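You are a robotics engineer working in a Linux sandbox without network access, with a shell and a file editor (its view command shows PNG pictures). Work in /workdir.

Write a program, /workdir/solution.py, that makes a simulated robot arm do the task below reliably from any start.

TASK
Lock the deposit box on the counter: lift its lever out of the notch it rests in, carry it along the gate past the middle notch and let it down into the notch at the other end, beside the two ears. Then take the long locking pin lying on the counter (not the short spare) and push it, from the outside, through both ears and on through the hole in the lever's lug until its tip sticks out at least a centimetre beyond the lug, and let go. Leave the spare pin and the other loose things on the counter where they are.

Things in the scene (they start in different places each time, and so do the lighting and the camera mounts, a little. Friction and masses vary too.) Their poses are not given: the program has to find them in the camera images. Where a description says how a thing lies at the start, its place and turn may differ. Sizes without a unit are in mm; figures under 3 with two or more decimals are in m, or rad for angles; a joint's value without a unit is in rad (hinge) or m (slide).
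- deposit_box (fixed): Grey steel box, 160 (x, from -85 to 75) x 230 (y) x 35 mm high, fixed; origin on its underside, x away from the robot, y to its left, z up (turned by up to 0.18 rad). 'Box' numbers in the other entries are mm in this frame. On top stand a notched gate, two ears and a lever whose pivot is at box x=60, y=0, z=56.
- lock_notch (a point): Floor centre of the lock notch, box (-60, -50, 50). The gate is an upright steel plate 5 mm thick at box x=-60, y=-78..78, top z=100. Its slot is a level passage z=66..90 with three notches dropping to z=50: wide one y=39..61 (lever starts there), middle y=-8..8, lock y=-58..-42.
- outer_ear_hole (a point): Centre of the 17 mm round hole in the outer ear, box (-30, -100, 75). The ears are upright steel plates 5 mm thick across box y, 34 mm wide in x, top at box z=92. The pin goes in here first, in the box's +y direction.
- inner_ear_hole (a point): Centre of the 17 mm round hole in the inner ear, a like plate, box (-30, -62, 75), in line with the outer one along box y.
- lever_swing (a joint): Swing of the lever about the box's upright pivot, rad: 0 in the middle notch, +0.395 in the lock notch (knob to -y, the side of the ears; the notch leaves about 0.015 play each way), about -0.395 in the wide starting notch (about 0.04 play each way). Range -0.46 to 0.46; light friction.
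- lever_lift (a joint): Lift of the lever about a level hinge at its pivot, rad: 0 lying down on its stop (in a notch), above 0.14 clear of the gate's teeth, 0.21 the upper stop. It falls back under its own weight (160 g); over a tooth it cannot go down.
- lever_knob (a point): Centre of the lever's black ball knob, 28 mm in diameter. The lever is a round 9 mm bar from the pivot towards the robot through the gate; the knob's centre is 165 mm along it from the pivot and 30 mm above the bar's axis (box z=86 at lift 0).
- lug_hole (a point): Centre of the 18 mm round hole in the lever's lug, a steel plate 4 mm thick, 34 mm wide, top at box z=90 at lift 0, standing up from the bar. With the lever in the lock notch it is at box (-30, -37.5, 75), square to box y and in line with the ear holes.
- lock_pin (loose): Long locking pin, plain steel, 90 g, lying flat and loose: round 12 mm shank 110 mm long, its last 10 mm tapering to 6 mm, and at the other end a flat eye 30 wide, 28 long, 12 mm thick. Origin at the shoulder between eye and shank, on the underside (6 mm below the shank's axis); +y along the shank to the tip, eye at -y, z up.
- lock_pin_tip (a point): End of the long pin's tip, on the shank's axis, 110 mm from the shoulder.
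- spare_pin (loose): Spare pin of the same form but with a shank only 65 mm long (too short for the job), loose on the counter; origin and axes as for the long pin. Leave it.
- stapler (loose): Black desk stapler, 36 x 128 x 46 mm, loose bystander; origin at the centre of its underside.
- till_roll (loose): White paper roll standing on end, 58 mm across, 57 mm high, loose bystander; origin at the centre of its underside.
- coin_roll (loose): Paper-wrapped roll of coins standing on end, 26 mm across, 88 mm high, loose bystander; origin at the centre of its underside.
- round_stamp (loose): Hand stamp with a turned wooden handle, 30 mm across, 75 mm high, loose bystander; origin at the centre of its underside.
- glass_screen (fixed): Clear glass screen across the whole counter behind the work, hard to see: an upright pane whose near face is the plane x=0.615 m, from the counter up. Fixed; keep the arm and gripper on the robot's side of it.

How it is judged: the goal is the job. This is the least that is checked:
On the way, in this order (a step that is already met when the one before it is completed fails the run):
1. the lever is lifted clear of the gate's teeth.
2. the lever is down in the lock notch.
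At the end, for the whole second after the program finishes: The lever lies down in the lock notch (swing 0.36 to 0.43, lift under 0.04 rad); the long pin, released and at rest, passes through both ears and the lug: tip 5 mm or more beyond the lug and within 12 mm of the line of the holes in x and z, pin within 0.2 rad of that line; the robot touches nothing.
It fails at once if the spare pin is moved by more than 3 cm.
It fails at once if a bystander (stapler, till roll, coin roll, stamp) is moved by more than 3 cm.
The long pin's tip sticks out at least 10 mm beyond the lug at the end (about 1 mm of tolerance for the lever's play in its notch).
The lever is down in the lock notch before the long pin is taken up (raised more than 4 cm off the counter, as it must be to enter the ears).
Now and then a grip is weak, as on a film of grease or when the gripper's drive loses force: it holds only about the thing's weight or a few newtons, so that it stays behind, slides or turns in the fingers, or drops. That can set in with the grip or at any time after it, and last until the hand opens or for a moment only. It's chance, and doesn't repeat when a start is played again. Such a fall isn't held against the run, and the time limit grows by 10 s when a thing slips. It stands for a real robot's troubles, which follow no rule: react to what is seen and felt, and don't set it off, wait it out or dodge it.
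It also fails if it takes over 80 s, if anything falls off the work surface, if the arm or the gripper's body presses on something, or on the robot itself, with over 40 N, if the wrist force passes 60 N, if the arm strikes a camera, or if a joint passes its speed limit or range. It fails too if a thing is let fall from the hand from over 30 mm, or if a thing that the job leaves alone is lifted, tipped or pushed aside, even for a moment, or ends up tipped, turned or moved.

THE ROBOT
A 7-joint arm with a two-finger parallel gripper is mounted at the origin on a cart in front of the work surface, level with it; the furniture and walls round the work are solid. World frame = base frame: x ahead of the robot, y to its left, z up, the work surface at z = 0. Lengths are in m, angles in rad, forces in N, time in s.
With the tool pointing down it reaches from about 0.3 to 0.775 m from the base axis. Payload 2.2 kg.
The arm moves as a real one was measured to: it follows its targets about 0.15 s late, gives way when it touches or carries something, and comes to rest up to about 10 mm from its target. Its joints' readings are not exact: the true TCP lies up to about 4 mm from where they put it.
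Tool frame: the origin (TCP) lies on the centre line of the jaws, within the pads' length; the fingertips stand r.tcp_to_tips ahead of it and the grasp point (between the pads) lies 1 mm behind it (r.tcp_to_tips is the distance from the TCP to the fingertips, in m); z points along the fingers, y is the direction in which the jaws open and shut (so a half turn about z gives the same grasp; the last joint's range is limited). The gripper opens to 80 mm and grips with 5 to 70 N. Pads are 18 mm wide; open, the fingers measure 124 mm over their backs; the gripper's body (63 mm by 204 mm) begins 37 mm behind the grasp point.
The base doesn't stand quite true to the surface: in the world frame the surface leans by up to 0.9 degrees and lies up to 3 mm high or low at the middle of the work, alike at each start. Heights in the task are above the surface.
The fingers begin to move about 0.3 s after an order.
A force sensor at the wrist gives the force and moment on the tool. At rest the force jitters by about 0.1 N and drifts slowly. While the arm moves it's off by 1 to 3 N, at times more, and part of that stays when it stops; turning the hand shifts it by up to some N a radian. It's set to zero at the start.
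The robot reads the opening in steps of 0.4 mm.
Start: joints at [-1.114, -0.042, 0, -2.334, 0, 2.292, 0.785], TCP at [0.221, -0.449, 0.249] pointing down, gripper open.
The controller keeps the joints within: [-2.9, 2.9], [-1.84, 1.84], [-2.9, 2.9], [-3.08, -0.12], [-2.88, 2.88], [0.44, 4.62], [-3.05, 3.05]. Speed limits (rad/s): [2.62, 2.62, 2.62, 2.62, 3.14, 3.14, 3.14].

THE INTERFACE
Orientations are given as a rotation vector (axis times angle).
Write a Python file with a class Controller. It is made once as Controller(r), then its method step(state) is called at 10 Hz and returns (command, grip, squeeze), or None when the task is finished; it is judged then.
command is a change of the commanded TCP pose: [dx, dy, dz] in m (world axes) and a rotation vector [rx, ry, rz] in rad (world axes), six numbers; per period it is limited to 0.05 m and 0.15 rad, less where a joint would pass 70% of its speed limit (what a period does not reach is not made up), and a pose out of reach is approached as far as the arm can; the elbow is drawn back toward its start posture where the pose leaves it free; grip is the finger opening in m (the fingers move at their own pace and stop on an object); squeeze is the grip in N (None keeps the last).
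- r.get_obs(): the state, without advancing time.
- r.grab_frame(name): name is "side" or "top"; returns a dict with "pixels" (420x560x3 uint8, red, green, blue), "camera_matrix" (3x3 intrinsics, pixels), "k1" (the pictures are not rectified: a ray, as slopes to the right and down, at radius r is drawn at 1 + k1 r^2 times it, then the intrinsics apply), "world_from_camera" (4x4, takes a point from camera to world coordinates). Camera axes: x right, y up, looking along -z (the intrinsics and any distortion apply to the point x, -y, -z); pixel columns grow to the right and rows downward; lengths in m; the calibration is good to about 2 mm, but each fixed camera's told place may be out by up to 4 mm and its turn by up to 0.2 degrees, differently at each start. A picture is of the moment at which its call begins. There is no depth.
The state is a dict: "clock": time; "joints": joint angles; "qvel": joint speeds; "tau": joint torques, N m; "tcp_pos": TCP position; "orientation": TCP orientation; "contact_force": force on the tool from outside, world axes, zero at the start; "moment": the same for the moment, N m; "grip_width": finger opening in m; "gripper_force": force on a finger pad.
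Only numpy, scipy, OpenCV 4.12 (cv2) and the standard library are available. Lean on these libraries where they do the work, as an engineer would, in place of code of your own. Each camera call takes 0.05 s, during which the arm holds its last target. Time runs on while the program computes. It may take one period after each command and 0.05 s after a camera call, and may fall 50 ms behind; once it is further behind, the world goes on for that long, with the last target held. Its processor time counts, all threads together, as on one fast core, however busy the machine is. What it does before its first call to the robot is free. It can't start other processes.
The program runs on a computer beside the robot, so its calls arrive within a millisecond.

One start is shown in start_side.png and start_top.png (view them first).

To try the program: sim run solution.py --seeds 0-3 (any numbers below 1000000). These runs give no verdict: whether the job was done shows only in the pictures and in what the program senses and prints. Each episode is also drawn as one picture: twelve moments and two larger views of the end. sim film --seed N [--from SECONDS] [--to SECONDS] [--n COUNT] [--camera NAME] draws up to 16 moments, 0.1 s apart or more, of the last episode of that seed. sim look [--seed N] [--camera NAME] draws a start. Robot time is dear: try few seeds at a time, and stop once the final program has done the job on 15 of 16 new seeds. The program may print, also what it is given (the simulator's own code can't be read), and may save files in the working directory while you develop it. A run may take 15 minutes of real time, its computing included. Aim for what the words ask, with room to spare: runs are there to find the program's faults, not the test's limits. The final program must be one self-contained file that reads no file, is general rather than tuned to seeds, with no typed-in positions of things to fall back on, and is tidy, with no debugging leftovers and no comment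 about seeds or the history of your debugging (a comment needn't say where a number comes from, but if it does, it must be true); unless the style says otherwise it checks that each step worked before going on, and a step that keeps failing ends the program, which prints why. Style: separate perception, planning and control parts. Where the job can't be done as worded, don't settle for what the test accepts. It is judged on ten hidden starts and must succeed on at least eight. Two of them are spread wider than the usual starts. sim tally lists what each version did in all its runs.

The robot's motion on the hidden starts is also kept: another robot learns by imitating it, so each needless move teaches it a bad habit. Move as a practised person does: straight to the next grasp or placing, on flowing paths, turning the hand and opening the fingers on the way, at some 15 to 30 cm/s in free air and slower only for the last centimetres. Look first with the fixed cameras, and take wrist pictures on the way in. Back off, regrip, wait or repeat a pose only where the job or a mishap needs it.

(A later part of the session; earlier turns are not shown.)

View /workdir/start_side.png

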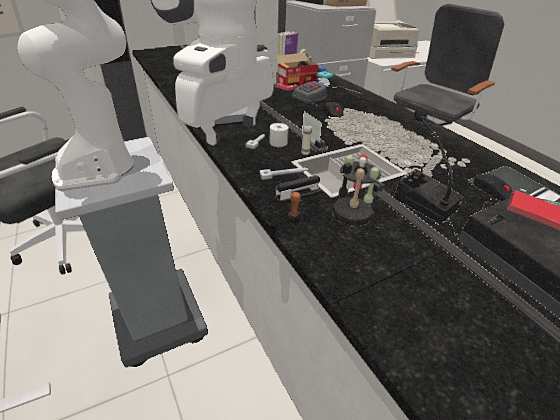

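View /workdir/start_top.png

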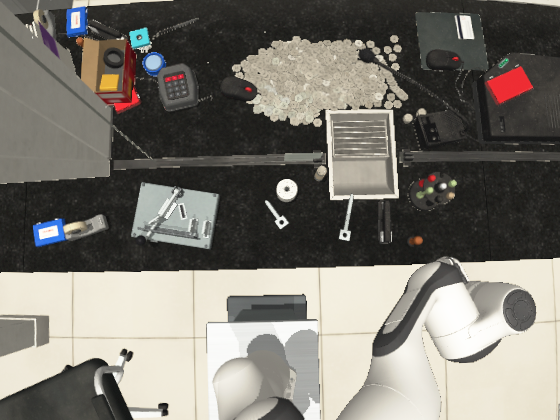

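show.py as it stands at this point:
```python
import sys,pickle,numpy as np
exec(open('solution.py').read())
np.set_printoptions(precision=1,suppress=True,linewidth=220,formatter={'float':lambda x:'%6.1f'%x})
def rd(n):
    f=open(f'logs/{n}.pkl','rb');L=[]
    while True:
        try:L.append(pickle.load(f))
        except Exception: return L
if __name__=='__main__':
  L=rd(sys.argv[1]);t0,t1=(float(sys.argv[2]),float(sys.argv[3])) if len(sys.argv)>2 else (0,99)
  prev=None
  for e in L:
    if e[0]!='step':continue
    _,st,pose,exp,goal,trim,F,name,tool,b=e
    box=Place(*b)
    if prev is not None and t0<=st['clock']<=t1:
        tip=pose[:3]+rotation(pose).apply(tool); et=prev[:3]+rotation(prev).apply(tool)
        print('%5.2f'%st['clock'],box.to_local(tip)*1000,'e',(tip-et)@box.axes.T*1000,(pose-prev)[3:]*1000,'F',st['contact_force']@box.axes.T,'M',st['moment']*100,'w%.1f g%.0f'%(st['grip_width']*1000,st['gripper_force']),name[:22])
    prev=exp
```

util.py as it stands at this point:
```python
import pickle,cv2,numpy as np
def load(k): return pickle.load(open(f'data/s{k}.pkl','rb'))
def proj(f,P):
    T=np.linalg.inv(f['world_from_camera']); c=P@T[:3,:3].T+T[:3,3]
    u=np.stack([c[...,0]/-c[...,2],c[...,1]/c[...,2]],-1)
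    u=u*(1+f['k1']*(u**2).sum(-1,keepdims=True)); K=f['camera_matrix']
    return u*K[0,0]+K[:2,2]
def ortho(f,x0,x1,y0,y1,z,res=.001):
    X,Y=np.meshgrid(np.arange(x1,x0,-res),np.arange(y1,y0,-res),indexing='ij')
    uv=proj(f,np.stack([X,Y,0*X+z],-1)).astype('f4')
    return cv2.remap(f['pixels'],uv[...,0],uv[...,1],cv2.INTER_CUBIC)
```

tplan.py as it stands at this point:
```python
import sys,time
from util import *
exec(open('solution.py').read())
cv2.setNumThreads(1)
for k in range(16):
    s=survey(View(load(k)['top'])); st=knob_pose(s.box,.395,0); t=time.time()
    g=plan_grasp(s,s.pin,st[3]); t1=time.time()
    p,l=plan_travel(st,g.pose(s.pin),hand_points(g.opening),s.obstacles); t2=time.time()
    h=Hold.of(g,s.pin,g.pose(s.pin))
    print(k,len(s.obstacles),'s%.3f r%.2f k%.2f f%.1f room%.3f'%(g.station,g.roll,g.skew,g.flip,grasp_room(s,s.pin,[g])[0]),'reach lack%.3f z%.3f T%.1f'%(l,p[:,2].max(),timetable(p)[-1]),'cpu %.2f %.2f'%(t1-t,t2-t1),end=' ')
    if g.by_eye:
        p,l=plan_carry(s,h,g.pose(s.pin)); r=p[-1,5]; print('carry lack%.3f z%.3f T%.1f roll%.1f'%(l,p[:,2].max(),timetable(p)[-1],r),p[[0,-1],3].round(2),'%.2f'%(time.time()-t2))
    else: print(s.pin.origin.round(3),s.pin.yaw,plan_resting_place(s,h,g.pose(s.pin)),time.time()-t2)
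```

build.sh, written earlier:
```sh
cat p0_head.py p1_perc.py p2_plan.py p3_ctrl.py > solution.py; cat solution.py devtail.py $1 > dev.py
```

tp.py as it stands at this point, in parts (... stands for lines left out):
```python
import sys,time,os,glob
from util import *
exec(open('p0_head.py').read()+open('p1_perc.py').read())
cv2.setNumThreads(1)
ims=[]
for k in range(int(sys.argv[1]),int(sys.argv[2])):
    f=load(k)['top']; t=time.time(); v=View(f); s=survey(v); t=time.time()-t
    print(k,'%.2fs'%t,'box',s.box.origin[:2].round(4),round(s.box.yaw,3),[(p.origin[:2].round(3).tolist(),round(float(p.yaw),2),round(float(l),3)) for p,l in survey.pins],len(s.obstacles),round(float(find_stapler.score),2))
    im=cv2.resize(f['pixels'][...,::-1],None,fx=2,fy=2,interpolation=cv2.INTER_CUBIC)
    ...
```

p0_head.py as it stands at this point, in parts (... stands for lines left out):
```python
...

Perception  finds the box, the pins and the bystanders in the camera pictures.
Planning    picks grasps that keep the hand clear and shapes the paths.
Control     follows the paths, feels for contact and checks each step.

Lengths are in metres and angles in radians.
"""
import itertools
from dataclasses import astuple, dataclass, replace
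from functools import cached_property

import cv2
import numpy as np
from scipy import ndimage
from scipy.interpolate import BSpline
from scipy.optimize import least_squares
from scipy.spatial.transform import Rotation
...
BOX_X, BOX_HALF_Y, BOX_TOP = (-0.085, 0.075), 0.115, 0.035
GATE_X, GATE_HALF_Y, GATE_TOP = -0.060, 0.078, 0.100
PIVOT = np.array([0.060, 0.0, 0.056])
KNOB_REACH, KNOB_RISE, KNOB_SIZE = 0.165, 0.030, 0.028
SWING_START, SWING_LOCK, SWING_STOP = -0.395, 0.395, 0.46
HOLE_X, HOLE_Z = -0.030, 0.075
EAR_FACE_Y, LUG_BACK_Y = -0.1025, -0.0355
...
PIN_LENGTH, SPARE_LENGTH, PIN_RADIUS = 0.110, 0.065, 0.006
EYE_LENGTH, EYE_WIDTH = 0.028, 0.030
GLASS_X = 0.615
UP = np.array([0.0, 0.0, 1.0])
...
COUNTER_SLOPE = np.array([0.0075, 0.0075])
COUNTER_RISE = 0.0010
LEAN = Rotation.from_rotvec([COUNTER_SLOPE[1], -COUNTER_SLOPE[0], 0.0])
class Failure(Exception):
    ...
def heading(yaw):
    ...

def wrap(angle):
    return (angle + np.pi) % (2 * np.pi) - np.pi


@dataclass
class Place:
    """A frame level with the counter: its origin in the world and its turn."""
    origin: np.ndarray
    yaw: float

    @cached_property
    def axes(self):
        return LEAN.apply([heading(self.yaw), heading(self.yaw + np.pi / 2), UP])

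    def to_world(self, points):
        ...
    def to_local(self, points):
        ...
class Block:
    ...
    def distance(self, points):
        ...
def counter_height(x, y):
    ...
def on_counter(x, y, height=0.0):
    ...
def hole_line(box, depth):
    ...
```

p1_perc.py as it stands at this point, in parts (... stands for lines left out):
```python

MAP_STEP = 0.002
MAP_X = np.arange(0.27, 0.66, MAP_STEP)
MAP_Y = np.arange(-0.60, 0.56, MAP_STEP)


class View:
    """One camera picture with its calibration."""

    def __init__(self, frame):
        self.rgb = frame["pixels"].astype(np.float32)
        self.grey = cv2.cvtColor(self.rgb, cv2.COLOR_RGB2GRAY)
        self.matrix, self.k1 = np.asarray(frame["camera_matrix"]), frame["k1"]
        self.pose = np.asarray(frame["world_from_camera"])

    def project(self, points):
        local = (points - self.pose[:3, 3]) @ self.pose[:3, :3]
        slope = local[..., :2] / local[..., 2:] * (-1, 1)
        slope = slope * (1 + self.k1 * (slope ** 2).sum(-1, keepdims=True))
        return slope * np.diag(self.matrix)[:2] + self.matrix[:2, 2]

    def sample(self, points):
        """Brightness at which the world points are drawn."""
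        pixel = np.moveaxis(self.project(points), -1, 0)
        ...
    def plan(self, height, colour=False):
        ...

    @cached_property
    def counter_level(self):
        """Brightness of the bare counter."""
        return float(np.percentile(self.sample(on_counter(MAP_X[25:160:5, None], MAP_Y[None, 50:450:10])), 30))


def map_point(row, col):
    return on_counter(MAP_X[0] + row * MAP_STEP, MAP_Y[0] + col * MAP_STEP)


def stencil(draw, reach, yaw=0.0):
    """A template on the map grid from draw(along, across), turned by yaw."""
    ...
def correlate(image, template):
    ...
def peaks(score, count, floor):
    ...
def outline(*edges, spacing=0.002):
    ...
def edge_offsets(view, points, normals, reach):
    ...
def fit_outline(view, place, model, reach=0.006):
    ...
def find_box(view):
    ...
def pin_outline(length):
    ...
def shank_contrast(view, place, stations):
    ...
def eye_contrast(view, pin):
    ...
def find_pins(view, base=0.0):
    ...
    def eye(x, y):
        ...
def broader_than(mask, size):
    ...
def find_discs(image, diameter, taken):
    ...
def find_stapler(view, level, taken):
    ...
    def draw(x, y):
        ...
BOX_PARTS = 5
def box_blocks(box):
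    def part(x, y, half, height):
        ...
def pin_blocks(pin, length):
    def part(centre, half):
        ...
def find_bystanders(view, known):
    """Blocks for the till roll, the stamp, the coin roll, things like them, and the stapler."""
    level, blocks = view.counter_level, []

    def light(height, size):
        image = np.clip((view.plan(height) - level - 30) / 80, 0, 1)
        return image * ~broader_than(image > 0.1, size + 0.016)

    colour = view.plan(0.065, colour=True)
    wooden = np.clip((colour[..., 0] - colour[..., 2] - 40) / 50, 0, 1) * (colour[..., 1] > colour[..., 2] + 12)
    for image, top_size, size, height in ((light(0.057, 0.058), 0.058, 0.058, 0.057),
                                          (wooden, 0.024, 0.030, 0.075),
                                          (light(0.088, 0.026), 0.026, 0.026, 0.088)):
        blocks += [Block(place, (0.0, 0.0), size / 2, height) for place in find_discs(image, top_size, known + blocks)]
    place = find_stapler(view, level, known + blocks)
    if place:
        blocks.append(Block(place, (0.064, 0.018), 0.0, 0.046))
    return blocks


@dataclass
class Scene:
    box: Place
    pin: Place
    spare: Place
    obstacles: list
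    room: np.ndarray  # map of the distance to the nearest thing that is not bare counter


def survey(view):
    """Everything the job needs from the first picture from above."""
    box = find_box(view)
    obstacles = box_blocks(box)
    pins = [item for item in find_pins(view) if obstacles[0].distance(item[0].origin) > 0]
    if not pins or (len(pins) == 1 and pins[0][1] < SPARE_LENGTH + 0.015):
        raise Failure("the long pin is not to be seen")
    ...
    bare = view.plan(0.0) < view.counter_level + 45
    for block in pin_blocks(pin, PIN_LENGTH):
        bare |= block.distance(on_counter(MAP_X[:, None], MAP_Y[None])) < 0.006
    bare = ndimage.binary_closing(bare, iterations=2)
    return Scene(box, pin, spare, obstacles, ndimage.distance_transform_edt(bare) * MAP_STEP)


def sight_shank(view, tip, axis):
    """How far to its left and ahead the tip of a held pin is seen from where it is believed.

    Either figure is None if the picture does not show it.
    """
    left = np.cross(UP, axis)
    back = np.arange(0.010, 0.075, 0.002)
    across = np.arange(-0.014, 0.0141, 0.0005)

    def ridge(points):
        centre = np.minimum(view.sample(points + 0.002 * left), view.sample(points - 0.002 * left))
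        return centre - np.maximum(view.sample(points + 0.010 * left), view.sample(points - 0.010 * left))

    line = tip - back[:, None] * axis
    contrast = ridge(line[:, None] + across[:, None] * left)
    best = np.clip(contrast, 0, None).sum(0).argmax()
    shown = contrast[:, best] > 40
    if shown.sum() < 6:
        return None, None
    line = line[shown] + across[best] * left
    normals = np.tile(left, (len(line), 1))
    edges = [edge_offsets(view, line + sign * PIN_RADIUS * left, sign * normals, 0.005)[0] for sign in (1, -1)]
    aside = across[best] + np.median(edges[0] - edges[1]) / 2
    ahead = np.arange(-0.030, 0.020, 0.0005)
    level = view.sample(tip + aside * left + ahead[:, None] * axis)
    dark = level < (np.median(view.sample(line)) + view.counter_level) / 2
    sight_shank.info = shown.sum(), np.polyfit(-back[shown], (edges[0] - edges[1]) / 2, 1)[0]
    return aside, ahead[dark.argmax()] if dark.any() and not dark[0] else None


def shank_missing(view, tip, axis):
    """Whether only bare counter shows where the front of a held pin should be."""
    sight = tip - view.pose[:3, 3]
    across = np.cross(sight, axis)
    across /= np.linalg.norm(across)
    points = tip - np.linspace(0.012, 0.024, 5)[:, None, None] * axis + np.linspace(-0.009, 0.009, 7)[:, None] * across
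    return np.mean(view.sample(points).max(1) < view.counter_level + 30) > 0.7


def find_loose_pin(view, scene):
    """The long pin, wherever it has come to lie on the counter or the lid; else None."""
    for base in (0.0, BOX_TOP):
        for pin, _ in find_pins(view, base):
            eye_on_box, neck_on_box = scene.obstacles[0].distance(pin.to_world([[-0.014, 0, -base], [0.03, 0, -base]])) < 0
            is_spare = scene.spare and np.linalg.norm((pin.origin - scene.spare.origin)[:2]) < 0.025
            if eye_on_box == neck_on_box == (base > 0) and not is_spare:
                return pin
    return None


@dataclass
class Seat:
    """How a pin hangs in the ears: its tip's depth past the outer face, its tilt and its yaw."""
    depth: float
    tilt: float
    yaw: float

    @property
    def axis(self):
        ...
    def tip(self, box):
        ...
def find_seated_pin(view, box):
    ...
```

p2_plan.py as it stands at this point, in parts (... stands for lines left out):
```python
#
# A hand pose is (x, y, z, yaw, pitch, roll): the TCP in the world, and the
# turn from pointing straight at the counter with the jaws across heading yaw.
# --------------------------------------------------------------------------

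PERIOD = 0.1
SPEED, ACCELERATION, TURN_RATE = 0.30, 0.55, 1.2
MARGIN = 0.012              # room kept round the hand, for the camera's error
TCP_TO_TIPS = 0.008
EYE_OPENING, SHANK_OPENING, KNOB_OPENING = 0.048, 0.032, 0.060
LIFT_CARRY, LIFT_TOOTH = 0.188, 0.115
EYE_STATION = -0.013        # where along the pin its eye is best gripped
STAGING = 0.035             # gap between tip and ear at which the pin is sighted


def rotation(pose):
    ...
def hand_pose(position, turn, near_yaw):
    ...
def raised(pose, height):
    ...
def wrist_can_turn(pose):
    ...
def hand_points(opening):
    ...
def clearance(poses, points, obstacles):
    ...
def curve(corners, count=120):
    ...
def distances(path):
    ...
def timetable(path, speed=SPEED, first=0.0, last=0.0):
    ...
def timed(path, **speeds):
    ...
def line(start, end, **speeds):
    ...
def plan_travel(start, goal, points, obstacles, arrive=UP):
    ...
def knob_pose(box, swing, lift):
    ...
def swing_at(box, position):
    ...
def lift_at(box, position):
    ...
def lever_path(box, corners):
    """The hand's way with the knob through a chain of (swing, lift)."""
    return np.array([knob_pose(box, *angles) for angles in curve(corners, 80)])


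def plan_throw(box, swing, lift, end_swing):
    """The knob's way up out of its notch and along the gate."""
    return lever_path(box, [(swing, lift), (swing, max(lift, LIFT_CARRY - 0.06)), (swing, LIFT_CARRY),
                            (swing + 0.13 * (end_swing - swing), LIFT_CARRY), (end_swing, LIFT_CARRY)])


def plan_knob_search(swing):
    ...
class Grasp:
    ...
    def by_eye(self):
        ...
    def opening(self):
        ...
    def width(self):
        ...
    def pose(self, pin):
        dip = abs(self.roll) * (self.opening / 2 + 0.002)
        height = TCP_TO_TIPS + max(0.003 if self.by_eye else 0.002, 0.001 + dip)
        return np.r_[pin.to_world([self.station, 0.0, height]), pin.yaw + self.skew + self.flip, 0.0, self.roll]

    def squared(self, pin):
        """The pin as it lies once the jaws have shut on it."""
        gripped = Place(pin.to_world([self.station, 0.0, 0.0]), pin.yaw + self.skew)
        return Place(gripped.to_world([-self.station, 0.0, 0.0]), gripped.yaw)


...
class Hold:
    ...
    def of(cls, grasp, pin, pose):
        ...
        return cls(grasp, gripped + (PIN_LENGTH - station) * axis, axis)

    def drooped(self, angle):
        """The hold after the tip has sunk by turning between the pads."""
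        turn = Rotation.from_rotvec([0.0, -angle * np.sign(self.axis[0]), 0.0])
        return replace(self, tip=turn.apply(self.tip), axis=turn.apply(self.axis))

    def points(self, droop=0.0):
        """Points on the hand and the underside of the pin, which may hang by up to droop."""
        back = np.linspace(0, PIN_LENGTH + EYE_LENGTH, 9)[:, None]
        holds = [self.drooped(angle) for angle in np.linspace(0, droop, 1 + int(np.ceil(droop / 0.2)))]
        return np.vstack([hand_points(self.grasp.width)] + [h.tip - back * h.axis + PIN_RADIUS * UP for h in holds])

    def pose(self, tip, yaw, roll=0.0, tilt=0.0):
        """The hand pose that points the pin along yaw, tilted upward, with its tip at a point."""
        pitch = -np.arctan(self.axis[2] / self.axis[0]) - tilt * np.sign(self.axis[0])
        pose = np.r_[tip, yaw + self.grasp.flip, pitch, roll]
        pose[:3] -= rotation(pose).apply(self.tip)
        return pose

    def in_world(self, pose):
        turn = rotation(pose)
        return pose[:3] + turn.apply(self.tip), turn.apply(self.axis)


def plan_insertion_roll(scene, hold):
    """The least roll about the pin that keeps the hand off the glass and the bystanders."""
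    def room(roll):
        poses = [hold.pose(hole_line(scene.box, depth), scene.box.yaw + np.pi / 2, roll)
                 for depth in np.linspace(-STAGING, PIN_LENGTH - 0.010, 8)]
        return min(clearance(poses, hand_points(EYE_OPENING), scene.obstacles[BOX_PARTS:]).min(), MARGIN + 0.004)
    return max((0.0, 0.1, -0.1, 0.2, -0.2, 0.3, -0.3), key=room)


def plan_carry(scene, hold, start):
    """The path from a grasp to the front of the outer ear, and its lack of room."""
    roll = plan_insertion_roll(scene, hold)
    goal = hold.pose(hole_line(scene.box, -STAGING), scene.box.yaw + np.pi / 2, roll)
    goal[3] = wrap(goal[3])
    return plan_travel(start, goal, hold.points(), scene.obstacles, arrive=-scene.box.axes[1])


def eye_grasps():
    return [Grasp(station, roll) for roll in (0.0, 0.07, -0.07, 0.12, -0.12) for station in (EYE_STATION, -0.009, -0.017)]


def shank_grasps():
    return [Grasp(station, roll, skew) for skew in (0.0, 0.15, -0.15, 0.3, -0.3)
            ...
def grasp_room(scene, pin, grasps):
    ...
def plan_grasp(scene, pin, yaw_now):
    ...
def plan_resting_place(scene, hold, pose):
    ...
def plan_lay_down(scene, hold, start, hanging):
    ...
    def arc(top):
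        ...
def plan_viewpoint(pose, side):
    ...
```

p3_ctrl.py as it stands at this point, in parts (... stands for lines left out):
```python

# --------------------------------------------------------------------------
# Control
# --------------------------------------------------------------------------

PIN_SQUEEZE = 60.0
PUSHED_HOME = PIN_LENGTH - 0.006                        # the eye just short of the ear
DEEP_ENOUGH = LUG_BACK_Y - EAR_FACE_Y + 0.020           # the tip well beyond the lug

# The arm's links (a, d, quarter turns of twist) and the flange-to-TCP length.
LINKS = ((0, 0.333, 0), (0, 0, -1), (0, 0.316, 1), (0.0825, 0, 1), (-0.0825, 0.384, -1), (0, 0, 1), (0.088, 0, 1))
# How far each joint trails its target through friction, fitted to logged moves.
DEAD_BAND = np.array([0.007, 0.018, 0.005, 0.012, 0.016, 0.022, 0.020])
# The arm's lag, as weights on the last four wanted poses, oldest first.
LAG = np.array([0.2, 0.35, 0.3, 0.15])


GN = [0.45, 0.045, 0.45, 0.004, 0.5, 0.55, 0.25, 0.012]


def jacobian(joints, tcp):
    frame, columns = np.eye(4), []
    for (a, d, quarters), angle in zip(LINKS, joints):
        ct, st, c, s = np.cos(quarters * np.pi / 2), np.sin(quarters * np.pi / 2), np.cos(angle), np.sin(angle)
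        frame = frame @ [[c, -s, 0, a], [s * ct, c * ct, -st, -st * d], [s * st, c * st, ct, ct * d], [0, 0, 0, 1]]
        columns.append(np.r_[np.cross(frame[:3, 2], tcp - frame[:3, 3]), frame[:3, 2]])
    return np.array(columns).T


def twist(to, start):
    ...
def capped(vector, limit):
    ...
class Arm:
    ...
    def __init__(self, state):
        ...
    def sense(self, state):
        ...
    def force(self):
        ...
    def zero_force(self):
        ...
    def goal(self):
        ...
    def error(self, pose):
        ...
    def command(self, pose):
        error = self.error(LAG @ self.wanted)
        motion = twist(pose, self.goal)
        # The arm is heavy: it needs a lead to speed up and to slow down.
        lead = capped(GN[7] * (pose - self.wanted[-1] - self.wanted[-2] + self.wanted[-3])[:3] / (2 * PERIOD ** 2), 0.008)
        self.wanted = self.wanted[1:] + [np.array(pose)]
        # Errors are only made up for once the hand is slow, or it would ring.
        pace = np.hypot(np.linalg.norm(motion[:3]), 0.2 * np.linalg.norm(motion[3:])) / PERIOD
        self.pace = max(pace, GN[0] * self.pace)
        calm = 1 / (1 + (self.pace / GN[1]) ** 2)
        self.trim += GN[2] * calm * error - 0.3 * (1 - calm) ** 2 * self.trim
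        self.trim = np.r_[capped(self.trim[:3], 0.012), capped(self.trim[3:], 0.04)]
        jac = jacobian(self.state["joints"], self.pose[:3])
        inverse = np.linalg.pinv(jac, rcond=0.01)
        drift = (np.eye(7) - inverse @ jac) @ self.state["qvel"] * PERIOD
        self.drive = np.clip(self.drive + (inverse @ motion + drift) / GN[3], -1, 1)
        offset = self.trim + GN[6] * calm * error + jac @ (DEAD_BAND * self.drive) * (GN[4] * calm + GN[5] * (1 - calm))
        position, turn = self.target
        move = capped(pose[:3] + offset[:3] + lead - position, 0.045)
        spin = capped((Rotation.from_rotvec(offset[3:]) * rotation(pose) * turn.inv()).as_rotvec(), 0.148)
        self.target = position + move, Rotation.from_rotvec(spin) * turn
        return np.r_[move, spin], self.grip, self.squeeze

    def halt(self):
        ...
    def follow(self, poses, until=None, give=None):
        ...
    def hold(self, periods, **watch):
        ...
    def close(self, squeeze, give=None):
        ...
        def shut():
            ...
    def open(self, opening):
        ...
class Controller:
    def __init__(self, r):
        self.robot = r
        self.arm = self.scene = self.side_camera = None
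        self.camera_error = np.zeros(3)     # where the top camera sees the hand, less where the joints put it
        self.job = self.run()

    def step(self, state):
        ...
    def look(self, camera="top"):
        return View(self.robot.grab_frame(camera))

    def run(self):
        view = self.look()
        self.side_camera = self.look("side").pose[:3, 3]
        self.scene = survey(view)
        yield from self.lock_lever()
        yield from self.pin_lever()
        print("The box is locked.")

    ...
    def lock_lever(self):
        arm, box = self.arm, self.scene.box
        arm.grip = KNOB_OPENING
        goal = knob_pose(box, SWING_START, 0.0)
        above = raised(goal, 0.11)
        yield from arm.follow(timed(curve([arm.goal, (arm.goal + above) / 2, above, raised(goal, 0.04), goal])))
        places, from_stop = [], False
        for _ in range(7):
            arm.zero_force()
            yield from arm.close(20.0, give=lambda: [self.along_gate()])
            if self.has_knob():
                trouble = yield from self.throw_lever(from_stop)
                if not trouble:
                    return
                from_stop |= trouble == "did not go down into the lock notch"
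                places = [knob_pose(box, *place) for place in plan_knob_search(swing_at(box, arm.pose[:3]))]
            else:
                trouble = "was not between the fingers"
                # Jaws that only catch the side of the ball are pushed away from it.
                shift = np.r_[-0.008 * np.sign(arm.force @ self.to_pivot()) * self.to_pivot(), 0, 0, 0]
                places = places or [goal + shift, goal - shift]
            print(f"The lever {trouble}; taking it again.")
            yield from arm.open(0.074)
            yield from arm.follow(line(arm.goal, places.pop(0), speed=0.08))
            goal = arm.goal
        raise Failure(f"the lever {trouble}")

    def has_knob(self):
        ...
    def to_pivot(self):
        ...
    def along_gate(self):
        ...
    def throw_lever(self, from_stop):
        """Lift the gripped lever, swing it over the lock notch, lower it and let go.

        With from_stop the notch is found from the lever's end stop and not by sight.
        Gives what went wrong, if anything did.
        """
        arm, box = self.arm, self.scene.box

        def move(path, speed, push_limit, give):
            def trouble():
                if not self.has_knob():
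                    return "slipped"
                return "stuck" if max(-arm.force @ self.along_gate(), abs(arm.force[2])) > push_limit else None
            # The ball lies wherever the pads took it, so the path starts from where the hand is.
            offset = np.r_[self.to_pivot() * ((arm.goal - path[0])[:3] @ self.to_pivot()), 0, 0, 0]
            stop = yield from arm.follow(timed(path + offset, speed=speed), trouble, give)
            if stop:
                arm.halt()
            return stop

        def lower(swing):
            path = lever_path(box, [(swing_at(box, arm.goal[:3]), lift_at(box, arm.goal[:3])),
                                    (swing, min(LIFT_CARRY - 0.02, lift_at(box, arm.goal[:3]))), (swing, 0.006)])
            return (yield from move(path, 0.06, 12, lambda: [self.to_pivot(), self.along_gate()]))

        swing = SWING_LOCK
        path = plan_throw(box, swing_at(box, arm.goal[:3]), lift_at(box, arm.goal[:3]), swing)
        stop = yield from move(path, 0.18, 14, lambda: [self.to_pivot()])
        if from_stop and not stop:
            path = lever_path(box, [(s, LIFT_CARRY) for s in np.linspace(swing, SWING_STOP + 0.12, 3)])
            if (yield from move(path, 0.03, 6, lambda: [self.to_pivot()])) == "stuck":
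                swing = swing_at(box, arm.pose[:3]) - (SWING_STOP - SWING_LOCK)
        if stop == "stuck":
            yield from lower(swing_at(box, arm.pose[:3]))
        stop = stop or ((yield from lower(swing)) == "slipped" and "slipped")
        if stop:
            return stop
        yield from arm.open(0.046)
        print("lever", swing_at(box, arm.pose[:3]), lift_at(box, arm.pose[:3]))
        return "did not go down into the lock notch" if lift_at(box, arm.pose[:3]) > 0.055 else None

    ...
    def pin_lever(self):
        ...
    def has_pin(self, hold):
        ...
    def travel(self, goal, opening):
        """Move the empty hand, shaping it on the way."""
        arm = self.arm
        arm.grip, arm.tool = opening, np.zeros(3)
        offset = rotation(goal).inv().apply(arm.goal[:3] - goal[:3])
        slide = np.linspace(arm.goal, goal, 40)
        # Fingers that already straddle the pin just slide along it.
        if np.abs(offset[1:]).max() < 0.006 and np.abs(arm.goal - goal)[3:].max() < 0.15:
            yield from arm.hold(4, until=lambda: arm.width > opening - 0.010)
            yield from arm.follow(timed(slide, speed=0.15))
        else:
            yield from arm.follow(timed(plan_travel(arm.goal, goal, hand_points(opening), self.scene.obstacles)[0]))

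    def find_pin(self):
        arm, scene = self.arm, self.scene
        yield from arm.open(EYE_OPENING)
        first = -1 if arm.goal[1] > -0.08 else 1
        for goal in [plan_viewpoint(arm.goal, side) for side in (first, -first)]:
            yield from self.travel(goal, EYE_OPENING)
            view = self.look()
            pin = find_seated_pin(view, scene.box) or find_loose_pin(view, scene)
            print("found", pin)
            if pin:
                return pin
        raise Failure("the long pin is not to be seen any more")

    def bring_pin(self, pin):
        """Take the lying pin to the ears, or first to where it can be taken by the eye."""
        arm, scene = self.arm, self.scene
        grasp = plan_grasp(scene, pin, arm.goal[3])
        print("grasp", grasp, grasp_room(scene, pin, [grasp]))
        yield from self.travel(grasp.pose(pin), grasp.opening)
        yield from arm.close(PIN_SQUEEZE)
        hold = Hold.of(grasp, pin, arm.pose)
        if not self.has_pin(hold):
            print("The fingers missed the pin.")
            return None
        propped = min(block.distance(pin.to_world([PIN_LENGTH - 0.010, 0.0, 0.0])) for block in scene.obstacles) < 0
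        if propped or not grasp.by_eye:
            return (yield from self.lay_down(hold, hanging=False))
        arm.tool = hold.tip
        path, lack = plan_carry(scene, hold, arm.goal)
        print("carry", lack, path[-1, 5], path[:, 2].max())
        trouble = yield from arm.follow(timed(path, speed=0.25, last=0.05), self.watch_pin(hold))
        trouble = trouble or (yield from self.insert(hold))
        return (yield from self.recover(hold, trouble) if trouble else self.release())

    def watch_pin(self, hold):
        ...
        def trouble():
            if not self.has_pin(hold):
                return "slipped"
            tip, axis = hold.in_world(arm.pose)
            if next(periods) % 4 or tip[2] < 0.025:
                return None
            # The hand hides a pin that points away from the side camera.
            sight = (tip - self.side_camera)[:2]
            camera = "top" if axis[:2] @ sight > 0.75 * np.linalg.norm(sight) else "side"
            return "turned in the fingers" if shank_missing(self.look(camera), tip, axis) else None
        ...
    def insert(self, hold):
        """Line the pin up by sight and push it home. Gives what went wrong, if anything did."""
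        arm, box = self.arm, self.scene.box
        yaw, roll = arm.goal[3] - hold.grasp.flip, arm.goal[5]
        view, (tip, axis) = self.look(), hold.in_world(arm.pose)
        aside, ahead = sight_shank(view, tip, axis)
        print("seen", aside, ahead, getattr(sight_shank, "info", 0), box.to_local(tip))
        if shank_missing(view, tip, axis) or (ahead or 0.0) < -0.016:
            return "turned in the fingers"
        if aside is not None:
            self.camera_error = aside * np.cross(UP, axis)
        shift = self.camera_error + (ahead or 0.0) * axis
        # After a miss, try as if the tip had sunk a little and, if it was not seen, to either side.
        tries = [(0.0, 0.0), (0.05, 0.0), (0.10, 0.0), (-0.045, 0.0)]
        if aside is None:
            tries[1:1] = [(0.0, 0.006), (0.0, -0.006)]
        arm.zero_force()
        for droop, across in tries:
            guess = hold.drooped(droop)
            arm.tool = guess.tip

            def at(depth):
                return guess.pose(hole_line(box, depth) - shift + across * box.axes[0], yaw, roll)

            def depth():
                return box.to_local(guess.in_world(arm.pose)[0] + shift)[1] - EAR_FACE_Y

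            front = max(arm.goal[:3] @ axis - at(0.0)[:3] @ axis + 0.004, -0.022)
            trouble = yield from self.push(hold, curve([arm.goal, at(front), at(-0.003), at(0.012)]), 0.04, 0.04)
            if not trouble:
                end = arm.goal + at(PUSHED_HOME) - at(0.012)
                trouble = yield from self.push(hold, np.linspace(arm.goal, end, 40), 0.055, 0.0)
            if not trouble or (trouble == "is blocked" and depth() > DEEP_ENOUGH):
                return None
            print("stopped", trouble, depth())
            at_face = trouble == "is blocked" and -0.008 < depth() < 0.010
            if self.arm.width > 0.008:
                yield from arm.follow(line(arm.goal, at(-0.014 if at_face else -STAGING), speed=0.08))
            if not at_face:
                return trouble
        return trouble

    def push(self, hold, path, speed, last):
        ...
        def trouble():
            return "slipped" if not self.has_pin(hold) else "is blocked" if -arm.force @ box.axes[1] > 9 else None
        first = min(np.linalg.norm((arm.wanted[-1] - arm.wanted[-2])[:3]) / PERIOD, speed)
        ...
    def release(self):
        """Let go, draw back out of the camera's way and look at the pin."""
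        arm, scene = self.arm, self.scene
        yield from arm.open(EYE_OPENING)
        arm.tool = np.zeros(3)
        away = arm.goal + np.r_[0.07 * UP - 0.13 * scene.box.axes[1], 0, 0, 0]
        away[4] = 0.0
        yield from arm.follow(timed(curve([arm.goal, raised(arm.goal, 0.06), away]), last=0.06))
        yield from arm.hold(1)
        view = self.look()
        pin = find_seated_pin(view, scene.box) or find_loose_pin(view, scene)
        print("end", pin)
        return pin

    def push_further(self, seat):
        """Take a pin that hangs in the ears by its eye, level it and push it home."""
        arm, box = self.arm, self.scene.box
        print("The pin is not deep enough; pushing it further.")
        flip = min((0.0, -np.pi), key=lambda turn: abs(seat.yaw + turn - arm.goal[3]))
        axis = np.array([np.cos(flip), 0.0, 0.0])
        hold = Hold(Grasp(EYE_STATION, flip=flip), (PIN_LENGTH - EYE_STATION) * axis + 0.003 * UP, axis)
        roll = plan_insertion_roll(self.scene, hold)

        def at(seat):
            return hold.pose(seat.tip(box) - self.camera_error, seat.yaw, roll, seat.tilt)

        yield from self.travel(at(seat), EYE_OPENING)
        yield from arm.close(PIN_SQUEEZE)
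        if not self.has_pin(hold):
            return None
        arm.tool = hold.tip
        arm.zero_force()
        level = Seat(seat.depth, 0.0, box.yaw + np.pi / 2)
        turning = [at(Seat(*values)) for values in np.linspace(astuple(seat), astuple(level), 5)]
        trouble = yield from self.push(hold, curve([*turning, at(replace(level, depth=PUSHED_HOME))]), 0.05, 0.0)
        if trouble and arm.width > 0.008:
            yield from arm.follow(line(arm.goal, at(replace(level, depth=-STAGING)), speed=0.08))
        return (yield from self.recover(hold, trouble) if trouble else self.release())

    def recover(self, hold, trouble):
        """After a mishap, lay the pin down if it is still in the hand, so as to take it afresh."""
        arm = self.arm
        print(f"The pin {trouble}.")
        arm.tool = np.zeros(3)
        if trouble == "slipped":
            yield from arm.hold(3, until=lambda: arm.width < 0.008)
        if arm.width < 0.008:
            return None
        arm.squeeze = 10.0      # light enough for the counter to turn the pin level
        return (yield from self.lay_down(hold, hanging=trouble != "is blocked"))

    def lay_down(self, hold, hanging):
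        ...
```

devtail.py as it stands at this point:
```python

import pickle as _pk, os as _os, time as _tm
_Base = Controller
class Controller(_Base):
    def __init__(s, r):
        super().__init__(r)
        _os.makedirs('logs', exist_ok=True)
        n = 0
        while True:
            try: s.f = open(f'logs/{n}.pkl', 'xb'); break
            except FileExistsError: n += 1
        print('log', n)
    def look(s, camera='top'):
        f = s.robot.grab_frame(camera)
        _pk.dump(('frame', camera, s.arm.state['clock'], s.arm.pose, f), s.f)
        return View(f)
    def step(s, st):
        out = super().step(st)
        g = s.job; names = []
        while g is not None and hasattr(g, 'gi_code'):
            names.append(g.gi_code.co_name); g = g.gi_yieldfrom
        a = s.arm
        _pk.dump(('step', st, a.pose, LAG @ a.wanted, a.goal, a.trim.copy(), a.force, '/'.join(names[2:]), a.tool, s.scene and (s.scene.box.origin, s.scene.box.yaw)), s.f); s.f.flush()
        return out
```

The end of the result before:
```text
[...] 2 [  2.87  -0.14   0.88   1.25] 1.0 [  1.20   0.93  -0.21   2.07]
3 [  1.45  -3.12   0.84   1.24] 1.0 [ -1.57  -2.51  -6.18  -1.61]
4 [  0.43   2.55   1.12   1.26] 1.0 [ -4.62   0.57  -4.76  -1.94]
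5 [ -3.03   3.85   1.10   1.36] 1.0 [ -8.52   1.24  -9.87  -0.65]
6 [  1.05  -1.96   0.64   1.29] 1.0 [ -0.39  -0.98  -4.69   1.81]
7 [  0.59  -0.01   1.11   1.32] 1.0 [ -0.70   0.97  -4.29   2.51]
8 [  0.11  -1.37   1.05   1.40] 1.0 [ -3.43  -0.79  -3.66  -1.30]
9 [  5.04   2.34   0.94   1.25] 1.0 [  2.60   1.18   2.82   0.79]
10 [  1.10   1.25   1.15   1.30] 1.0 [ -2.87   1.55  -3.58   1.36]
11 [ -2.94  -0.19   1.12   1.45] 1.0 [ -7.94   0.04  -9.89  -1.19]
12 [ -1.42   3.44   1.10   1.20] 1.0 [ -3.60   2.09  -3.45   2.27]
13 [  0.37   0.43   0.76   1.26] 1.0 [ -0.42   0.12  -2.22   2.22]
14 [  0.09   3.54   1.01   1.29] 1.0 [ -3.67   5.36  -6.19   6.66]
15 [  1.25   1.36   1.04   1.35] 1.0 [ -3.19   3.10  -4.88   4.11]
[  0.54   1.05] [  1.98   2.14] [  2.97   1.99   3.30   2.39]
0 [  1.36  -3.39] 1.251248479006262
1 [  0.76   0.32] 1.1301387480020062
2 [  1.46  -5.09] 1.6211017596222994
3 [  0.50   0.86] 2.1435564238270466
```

```bash
cd /workdir; python3 - <<'E'
def sub(s,a,b):
    assert a in s,a
    return s.replace(a,b)
s=open('p0_head.py').read()
s=sub(s,'''    """A frame level with the counter: its origin in the world and its turn."""
    origin: np.ndarray
    yaw: float
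''','''    """A frame: its origin in the world, its turn on the counter and the rise of its first axis."""
    origin: np.ndarray
    yaw: float
    tilt: float = 0.0
''')
s=sub(s,"return LEAN.apply([heading(self.yaw), heading(self.yaw + np.pi / 2), UP])",'return (LEAN * Rotation.from_euler("ZY", [self.yaw, -self.tilt])).as_matrix().T')
open('p0_head.py','w').write(s)

s=open('p1_perc.py').read()
s=sub(s,'''    """One camera picture with its calibration."""

    def __init__(self, frame):
''','''    """One camera picture with its calibration and, if known, the error of that."""

    def __init__(self, frame, error=None):
        self.error = error
''')
s=sub(s,'''    def project(self, points):
''','''    def project(self, points):
        if self.error:
            points = points + self.error.at(points)
''')
s=sub(s,'''def map_point(''','''class CameraError:
    """How far the top camera sees things from where the arm would find them.

    Estimated from sightings of the dark cap on the wrist, as a small shift and turn of the camera.
    """
    CAP_BEHIND_TCP, CAP_RADIUS = 0.281, 0.0335
    SPREAD = np.array([0.0023] * 3 + [0.002] * 3)
    NOISE = 0.0005

    def __init__(self, camera, sightings=()):
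        self.camera, self.sightings, self.fault = camera, sightings, np.zeros(6)
        if sightings:
            points, shifts = map(np.array, zip(*sightings))
            design = np.stack([self.at(points, fault)[:, :2].ravel() for fault in np.diag(self.SPREAD)], axis=1)
            normal = design.T @ design + self.NOISE ** 2 * np.eye(6)
            self.fault = self.SPREAD * np.linalg.solve(normal, design.T @ shifts[:, :2].ravel())

    def at(self, points, fault=None):
        """The level shift with which points are seen."""
        fault, ray = self.fault if fault is None else fault, points - self.camera
        moved = fault[:3] + np.cross(fault[3:], ray)
        return moved - ray * moved[..., 2:] / ray[..., 2:]

    def refined(self, view, tcp, turn):
        """The estimate with this picture of the wrist taken in, if the cap shows in it."""
        cap = tcp + turn.apply([0.0, 0.0, -self.CAP_BEHIND_TCP])
        spokes = turn.apply([heading(angle) for angle in np.arange(48) * np.pi / 24])
        design, shift = np.column_stack([-spokes[:, :2], np.ones(len(spokes))]), np.zeros(3)
        for reach in (0.012, 0.006, 0.004):
            offset, contrast = edge_offsets(view, cap + shift + self.CAP_RADIUS * spokes, -spokes, reach)
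            weight = np.clip((contrast - 15) / 35, 0, 1)
            step = least_squares(lambda v: weight * (design @ v - offset), np.zeros(3), loss="soft_l1", f_scale=0.0005).x
            shift[:2] += step[:2]
        if view.error:
            shift += view.error.at(cap)
        if np.mean((weight > 0.5) & (np.abs(design @ step - offset) < 0.003)) < 0.6 or np.abs(shift).max() > 0.012:
            return self
        return CameraError(self.camera, (*self.sightings, (cap, shift)))


def map_point(''')
s=sub(s,'''not bare counter

''','''not bare counter

    def recalibrated(self, old, new):
        """The same scene under a better estimate of the camera's error."""
        def moved(place):
            return place and replace(place, origin=place.origin + old.at(place.origin) - new.at(place.origin))
        return Scene(moved(self.box), moved(self.pin), moved(self.spare),
                     [replace(block, place=moved(block.place)) for block in self.obstacles], self.room)

''')
a=s.index("def sight_shank"); b=s.index("def shank_missing")
s=s[:a]+'''def sight_shank(view, tip, axis, reach):
    """How a held pin is seen to differ from what is believed, its grip being reach behind its tip.

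    Gives its turn to the left about the grip and how much further it sticks out, or None if it is hidden.
    """
    left = np.cross(UP, axis)
    back, turns = np.arange(0.010, 0.075, 0.002), np.arange(-0.14, 0.141, 0.005)
    lines = (tip - back[:, None] * axis) + turns[:, None, None] * (reach - back[:, None]) * left
    flank, middle = (view.sample(np.array([lines - side * left, lines + side * left])) for side in (0.010, 0.002))
    contrast = middle.min(0) - flank.max(0)
    best = np.clip(contrast, 0, None).sum(1).argmax()
    normals = np.tile(left, (len(back), 1))
    edges = [edge_offsets(view, lines[best] + sign * PIN_RADIUS * left, sign * normals, 0.005)[0] for sign in (1, -1)]
    shown = (contrast[best] > 40) & (np.abs(edges[0] + edges[1]) < 0.002)
    if shown.sum() < 7:
        return None
    turn = turns[best] + np.median(((edges[0] - edges[1]) / 2 / (reach - back))[shown])
    # The tip is where the shank ends against bare counter.
    ahead = np.arange(-back[shown].min(), 0.020, 0.0005)
    level = view.sample(tip + ahead[:, None] * axis + turn * (reach + ahead[:, None]) * left)
    dark = level < (level[0] + view.counter_level) / 2
    sight_shank.info = shown.sum(), np.median((edges[0] + edges[1])[shown])
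    return turn, ahead[dark.argmax()] if level.min() < view.counter_level + 15 else 0.0


'''+s[b:]
s=sub(s,'''            if eye_on_box == neck_on_box == (base > 0) and not is_spare:
                return pin
    return None
''','''            if eye_on_box == neck_on_box == (base > 0) and not is_spare:
                return pin if base else propped(pin, scene.obstacles[0])
    return None


def propped(pin, lid):
    """The pin tilted as it must be if its shank lies over the lid's edge."""
    stations = np.arange(0.03, PIN_LENGTH - 0.003, 0.002)
    over = lid.distance(pin.origin + stations[:, None] * pin.axes[0]) < 0
    if not over.any():
        return pin
    tilt = np.arctan(BOX_TOP / (EYE_LENGTH + stations[over.argmax()]))
    return Place(pin.origin + EYE_LENGTH * np.sin(tilt) * UP, pin.yaw, tilt)
''')
open('p1_perc.py','w').write(s)

s=open('p2_plan.py').read()
s=sub(s,"MARGIN = 0.012              # room kept round the hand, for the camera's error","MARGIN = 0.010              # room kept round the hand, for errors of sight and motion")
s=sub(s,"0.048, 0.032, 0.060","0.046, 0.030, 0.058")
s=sub(s,'''        dip = abs(self.roll) * (self.opening / 2 + 0.002)
        height = TCP_TO_TIPS + max(0.003 if self.by_eye else 0.002, 0.001 + dip)
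        return np.r_[pin.to_world([self.station, 0.0, height]),''','''        # The fingertips stay just off the counter; a roll dips one of them.
        gap, dip = (0.003, 0.0015) if self.by_eye else (0.002, 0.0005), abs(self.roll) * (self.opening / 2 + 0.010)
        height = TCP_TO_TIPS + max(gap[0], gap[1] + dip)
        return np.r_[pin.to_world([self.station, 0.0, 0.0]) + height * UP,''')
s=sub(s,'''        gap, dip = (0.003, 0.0015) if self.by_eye else (0.002, 0.0005), abs(self.roll) * (self.opening / 2 + 0.010)
        height = TCP_TO_TIPS + max(gap[0], gap[1] + dip)
''','''        dip = abs(self.roll) * (self.opening / 2 + 0.010)
        height = TCP_TO_TIPS + max(0.0015, dip) + (0.0015 if self.by_eye else 0.0005)
''')
s=sub(s,'''pin.yaw + self.skew)
        return Place(gripped.to_world([-self.station, 0.0, 0.0]), gripped.yaw)''','''pin.yaw + self.skew, pin.tilt)
        return replace(gripped, origin=gripped.to_world([-self.station, 0.0, 0.0]))''')
s=sub(s,'''    def points(self, droop''','''    def sighted(self, turn, ahead):
        """The hold corrected by what sight_shank saw."""
        turn = Rotation.from_rotvec([0.0, 0.0, -turn])
        return replace(self, tip=turn.apply(self.tip + ahead * self.axis), axis=turn.apply(self.axis))

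    def points(self, droop''')
s=sub(s,'''        pitch = -np.arctan(self.axis[2] / self.axis[0]) - tilt * np.sign(self.axis[0])
        pose = np.r_[tip, yaw + self.grasp.flip, pitch, roll]
        pose[:3] -= rotation(pose).apply(self.tip)
        return pose
''','''        sense, yaw = np.sign(self.axis[0]), yaw + self.grasp.flip
        squaring = Rotation.align_vectors([[sense, 0.0, 0.0]], [self.axis])[0]
        turn = rotation([0, 0, 0, yaw, -tilt * sense, roll]) * squaring
        return hand_pose(tip - turn.apply(self.tip), turn, yaw)
''')
a=s.index("def plan_insertion_roll"); b=s.index("def eye_grasps")
s=s[:a]+'''def plan_insertion(scene, hold):
    """The pin's yaw for the holes, counted so as to suit the wrist, and the hand's roll about it.

    The hand leans towards the robot: that takes the forearm out of the top camera's
    view of the shank and keeps the hand off the glass.
    """
    box, flip = scene.box, hold.grasp.flip
    yaw = wrap(box.yaw + np.pi / 2 + flip) - flip
    x, y, _ = hole_line(box, -STAGING - PIN_LENGTH)
    lean = np.clip(0.10 + 0.5 * (box.yaw - np.arctan2(y, x)), 0.08, 0.26)

    def room(roll):
        poses = [hold.pose(hole_line(box, depth), yaw, roll) for depth in np.linspace(-STAGING, PIN_LENGTH - 0.010, 6)]
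        return min(clearance(poses, hand_points(EYE_OPENING), scene.obstacles[BOX_PARTS:]).min(), MARGIN)
    return yaw, max(-np.cos(flip) * np.array([lean, lean + 0.1, lean / 2, 0.0]), key=room)


def plan_carry(scene, hold, start):
    """The path from a grasp to the front of the outer ear, and its lack of room."""
    goal = hold.pose(hole_line(scene.box, -STAGING), *plan_insertion(scene, hold))
    return plan_travel(start, goal, hold.points(), scene.obstacles, arrive=-scene.box.axes[1])


'''+s[b:]
s=sub(s,'''(swing, max(lift, LIFT_CARRY - 0.06)), (swing, LIFT_CARRY),
                            (swing + 0.13 * (end_swing - swing), LIFT_CARRY)''','''(swing, max(lift, LIFT_CARRY - 0.04)), (swing, LIFT_CARRY),
                            (swing + 0.07 * (end_swing - swing), LIFT_CARRY)''').replace("curve(corners, 80)","curve(corners, 100)")
open('p2_plan.py','w').write(s)

s=open('p3_ctrl.py').read()
a=s.index("# How far each joint trails"); b=s.index("def jacobian")
s=s[:a]+'''# The arm's lag, as weights on the last four wanted poses, oldest first.
LAG = np.array([0.2, 0.35, 0.3, 0.15])
# Fitted to logged moves: how far friction holds each joint back, and its own lag (s) beyond the arm's.
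DEAD_BAND = np.array([0.001, 0.013, 0.003, 0.0095, 0.011, 0.015, 0.006])
JOINT_LAG = np.array([-0.015, 0.026, -0.022, 0.008, 0.0, 0.055, 0.021])


'''+s[b:]
a=s.index("        lead = capped("); b=s.index("        position, turn = self.target")
s=s[:a]+'''        lead = capped(0.7 * (pose - self.wanted[-1] - self.wanted[-2] + self.wanted[-3])[:3], 0.008)
        self.wanted = self.wanted[1:] + [np.array(pose)]
        # Errors are only made up for once the hand is slow, or it would ring.
        pace = np.hypot(np.linalg.norm(motion[:3]), 0.2 * np.linalg.norm(motion[3:])) / PERIOD
        self.pace = max(pace, 0.5 * self.pace)
        calm = 1 / (1 + (self.pace / 0.05) ** 2)
        self.trim += 0.35 * calm * error - 0.2 * (1 - calm) ** 2 * self.trim
        self.trim = np.r_[capped(self.trim[:3], 0.012), capped(self.trim[3:], 0.04)]
        jac = jacobian(self.state["joints"], self.pose[:3])
        inverse = np.linalg.pinv(jac, rcond=0.01)
        # The joints also move by themselves, as the elbow is drawn back to its posture.
        joint_step = inverse @ motion + (np.eye(7) - inverse @ jac) @ self.state["qvel"] * PERIOD
        self.drive = np.clip(self.drive + joint_step / 0.004, -1, 1)
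        offset = self.trim + 0.25 * calm * error + jac @ (DEAD_BAND * self.drive + JOINT_LAG * joint_step / PERIOD)
'''+s[b:]
s=sub(s,'''        self.arm = self.scene = self.side_camera = None
        self.camera_error = np.zeros(3)     # where the top camera sees the hand, less where the joints put it
''','''        self.arm = self.scene = self.camera_error = self.side_camera = None
''')
s=sub(s,"return View(self.robot.grab_frame(camera))",'return View(self.robot.grab_frame(camera), self.camera_error if camera == "top" else None)\n\n    def calibrated(self, view):\n        error = self.camera_error or CameraError(view.pose[:3, 3])\n        return error.refined(view, self.arm.pose[:3], rotation(self.arm.pose))')
s=sub(s,'''        self.scene = survey(view)
''','''        self.camera_error = view.error = self.calibrated(view)
        self.scene = survey(view)
''')
s=sub(s,'''        arm, box = self.arm, self.scene.box
        arm.grip = KNOB_OPENING
        goal = knob_pose(box, SWING_START, 0.0)
''','''        arm = self.arm
        arm.grip = KNOB_OPENING
        goal = knob_pose(self.scene.box, SWING_START, 0.0)
''')
s=sub(s,'''        places, from_stop = [], False
''','''        # Seen here too, the wrist has been sighted at both ends of the counter.
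        old, self.camera_error = self.camera_error, self.calibrated(self.look())
        self.scene = self.scene.recalibrated(old, self.camera_error)
        print("cam", [(s[1][:2] * 1000).round(1) for s in self.camera_error.sightings], (old.at(goal[:3]) - self.camera_error.at(goal[:3])).round(4))
        box, places, from_stop = self.scene.box, [], False
''')
a=s.index("        propped = min("); b=s.index("    def push(")
s=s[:a]+'''        if pin.tilt or not grasp.by_eye:
            return (yield from self.lay_down(hold, hanging=False))
        hold, trouble = yield from self.carry(hold)
        trouble = trouble or (yield from self.insert(hold))
        return (yield from self.recover(hold, trouble) if trouble else self.release())

    def carry(self, hold):
        """Bring the pin in front of the outer ear, watching it by the fingers and the cameras.

        Gives the hold as last seen and what went wrong, if anything did.
        """
        arm, seen = self.arm, hold
        arm.tool = hold.tip
        poses = timed(plan_carry(self.scene, hold, arm.goal)[0], speed=0.25, last=0.05)
        for left, pose in zip(range(len(poses) - 1, -1, -1), poses):
            yield arm.command(pose)
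            if not self.has_pin(hold):
                return seen, "slipped"
            tip, axis = hold.in_world(arm.pose)
            if left % 5 or tip[2] < 0.025:
                continue
            # The hand hides a pin that points away from the side camera.
            sight = (tip - self.side_camera)[:2]
            from_above = left == 0 or axis[:2] @ sight > 0.75 * np.linalg.norm(sight)
            view = self.look("top" if from_above else "side")
            sighting = sight_shank(view, tip, axis, np.linalg.norm(hold.tip)) if from_above else None
            if from_above: print("seen", left, sighting and np.round(sighting, 4), getattr(sight_shank, "info", 0), arm.width, arm.pose[5].round(2))
            if sighting[1] < -0.016 if sighting else shank_missing(view, tip, axis):
                return seen, "turned in the fingers"
            seen = hold.sighted(*sighting) if sighting else seen
        return seen, None

    def insert(self, hold):
        """Push the pin home from in front of the ear. Gives what went wrong, if anything did."""
        arm, box = self.arm, self.scene.box
        yaw, roll = plan_insertion(self.scene, hold)
        arm.zero_force()
        # If the tip meets the ear's face, feel for the hole as if the pin had turned a little in the fingers.
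        for droop, turn in ((0, 0), (0.05, 0), (0, 0.045), (0, -0.045), (0.10, 0), (-0.045, 0)):
            guess = hold.drooped(droop).sighted(turn, 0.0)
            arm.tool = guess.tip

            def at(depth):
                return guess.pose(hole_line(box, depth), yaw, roll)

            def depth(pose):
                return box.to_local(guess.in_world(pose)[0])[1] - EAR_FACE_Y

            lined_up = 0.65 * min(depth(arm.goal), -0.008)
            trouble = yield from self.push(guess, curve([arm.goal, at(lined_up), at(-0.003), at(0.012)]), 0.04, 0.04)
            if not trouble:
                end = arm.goal + at(PUSHED_HOME) - at(0.012)
                trouble = yield from self.push(guess, np.linspace(arm.goal, end, 40), 0.06, 0.0)
            if not trouble or (trouble == "is blocked" and depth(arm.pose) > DEEP_ENOUGH):
                return None
            print("stopped", trouble, depth(arm.pose))
            at_face = trouble == "is blocked" and abs(depth(arm.pose)) < 0.009
            if arm.width > EMPTY:
                back = np.r_[box.axes[1] * (depth(arm.goal) + (0.012 if at_face else STAGING)), 0, 0, 0]
                yield from arm.follow(line(arm.goal, arm.goal - back, speed=0.08))
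            if not at_face:
                break
        return trouble

'''+s[b:]
s=sub(s,'''            return "slipped" if not self.has_pin(hold) else "is blocked" if -arm.force @ box.axes[1] > 9 else None
''','''            if not self.has_pin(hold):
                return "slipped"
            sideways, back, _ = box.axes @ arm.force
            return "is blocked" if -back > 9 or abs(sideways) > 11 else None
''')
s=sub(s,'''        away = arm.goal + np.r_[0.07 * UP - 0.13 * scene.box.axes[1], 0, 0, 0]
        away[4] = 0.0
''','''        away = arm.goal + np.r_[np.array([-0.06, -0.10, 0.07]) @ scene.box.axes, 0, 0, 0]
''')
s=sub(s,'''        view = self.look()
        pin = find_seated_pin(view, scene.box) or find_loose_pin(view, scene)
        print("end", pin)
        return pin
''','''        seat = find_seated_pin(self.look(), scene.box)
        print("end", seat)
        return seat if seat and seat.depth >= DEEP_ENOUGH else None
''').replace('"""Let go, draw back out of the camera\'s way and look at the pin."""','"""Let go, draw back out of the camera\'s way and give the pin\'s seat if it is seen to be home."""')
s=sub(s,"roll = plan_insertion_roll(self.scene, hold)","roll = plan_insertion(self.scene, hold)[1]")
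s=sub(s,"seat.tip(box) - self.camera_error,","seat.tip(box),")
s=s.replace("arm.width > 0.008","arm.width > EMPTY").replace("arm.width < 0.008","arm.width < EMPTY").replace("PIN_SQUEEZE = 60.0\n","PIN_SQUEEZE = 60.0\nEMPTY = 0.008                                           # an opening with nothing in it\n")
open('p3_ctrl.py','w').write(s)
s=open('p0_head.py').read().replace("import itertools\n","");open('p0_head.py','w').write(s)
s=open('devtail.py').read().replace("return View(f)","return View(f, s.camera_error if camera=='top' else None)");open('devtail.py','w').write(s)
E
sh build.sh; cat > t8.py <<'E'
from show import *
from util import load
s=survey(View(load(9)['top']))
for flip in (0,np.pi):
    g=Grasp(-.013,flip=flip);h=Hold.of(g,s.pin,g.pose(s.pin)).sighted(.1,0);y,r=plan_insertion(s,h);p=h.pose(hole_line(s.box,0),y,r)
    print(p.round(3).tolist(),rotation(p).apply([0,0,-1]).round(3).tolist(),(h.in_world(p)[1]-s.box.axes[1]).round(4).tolist(),np.cross(s.pin.axes[0],h.in_world(g.pose(s.pin))[1]).round(3).tolist(), h.drooped(.1).in_world(p)[1].round(3).tolist())
E
python3 t8.py; OMP_NUM_THREADS=1 python3 tplan.py | cut -c1-130
```

```text
[0.478, -0.001, 0.085, 1.569, -0.017, -0.171] [-0.177, -0.024, 0.984] [0.0, 0.0, -0.0] [-0.001, -0.001, 0.1] [-0.079, 0.993, -0.091]
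[0.478, -0.001, 0.085, -1.573, 0.017, 0.171] [-0.177, -0.024, 0.984] [0.0, 0.0, -0.0] [-0.001, -0.001, 0.1] [-0.079, 0.993, -0.091]
0 19 s0.071 r0.12 k0.00 f-3.1 room0.004 reach lack0.000 z0.145 T2.6 cpu 0.02 0.03 [ 0.532 -0.129  0.004] 2.41105647358682 Place(or
1 19 s0.057 r0.12 k0.00 f3.1 room0.011 reach lack0.000 z0.145 T2.5 cpu 0.02 0.02 [ 0.499 -0.11   0.004] -2.647345484510908 Place(o
2 20 s-0.013 r-0.07 k0.00 f0.0 room0.019 reach lack0.000 z0.144 T2.9 cpu 0.06 0.03 carry lack0.000 z0.144 T2.7 roll-0.1 [-0.16  1.
3 20 s-0.013 r0.00 k0.00 f0.0 room0.028 reach lack0.000 z0.175 T2.3 cpu 0.06 0.03 carry lack0.000 z0.084 T2.4 roll-0.1 [-0.11  1.6
4 20 s-0.013 r-0.07 k0.00 f0.0 room0.017 reach lack0.000 z0.174 T2.7 cpu 0.05 0.02 carry lack0.000 z0.085 T2.0 roll-0.1 [0.72 1.49
5 20 s0.036 r-0.12 k0.00 f3.1 room0.012 reach lack0.000 z0.147 T2.3 cpu 0.02 0.03 [0.534 0.053 0.006] -2.232254879675513 Place(ori
6 18 s-0.013 r-0.07 k0.00 f0.0 room0.018 reach lack0.000 z0.144 T2.7 cpu 0.03 0.02 carry lack0.000 z0.084 T2.3 roll-0.1 [0.13 1.53
7 20 s-0.013 r0.00 k0.00 f0.0 room0.022 reach lack0.000 z0.143 T2.8 cpu 0.04 0.03 carry lack0.000 z0.143 T2.5 roll-0.1 [0.21 1.47]
8 21 s0.078 r-0.12 k-0.15 f3.1 room0.011 reach lack0.000 z0.145 T2.7 cpu 0.02 0.02 [ 0.472 -0.056  0.004] -1.27074264971092 Place(
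9 19 s-0.013 r-0.07 k0.00 f0.0 room0.018 reach lack0.000 z0.144 T2.9 cpu 0.06 0.03 carry lack0.000 z0.114 T2.9 roll-0.2 [-0.34  1.
10 18 s-0.013 r0.00 k0.00 f0.0 room0.027 reach lack0.000 z0.176 T2.5 cpu 0.05 0.02 carry lack0.000 z0.084 T3.0 roll-0.1 [-0.91  1.
11 20 s-0.009 r-0.00 k0.00 f3.1 room0.012 reach lack0.000 z0.145 T2.4 cpu 0.04 0.03 carry lack0.000 z0.083 T3.0 roll0.1 [ 0.75 -1.
12 18 s0.057 r-0.12 k0.00 f0.0 room0.013 reach lack0.000 z0.144 T2.8 cpu 0.02 0.04 [ 0.419 -0.268  0.002] 0.274903328450354 Place(
13 19 s-0.013 r0.00 k0.00 f0.0 room0.064 reach lack0.000 z0.143 T2.7 cpu 0.06 0.03 carry lack0.000 z0.084 T2.0 roll-0.1 [0.77 1.48
14 20 s-0.013 r-0.07 k0.00 f0.0 room0.021 reach lack0.000 z0.144 T2.9 cpu 0.06 0.03 carry lack0.000 z0.144 T2.9 roll-0.1 [-0.03  1
15 20 s-0.013 r0.00 k0.00 f0.0 room0.058 reach lack0.000 z0.143 T3.1 cpu 0.04 0.03 carry lack0.000 z0.084 T1.8 roll-0.1 [1.42 1.41
```

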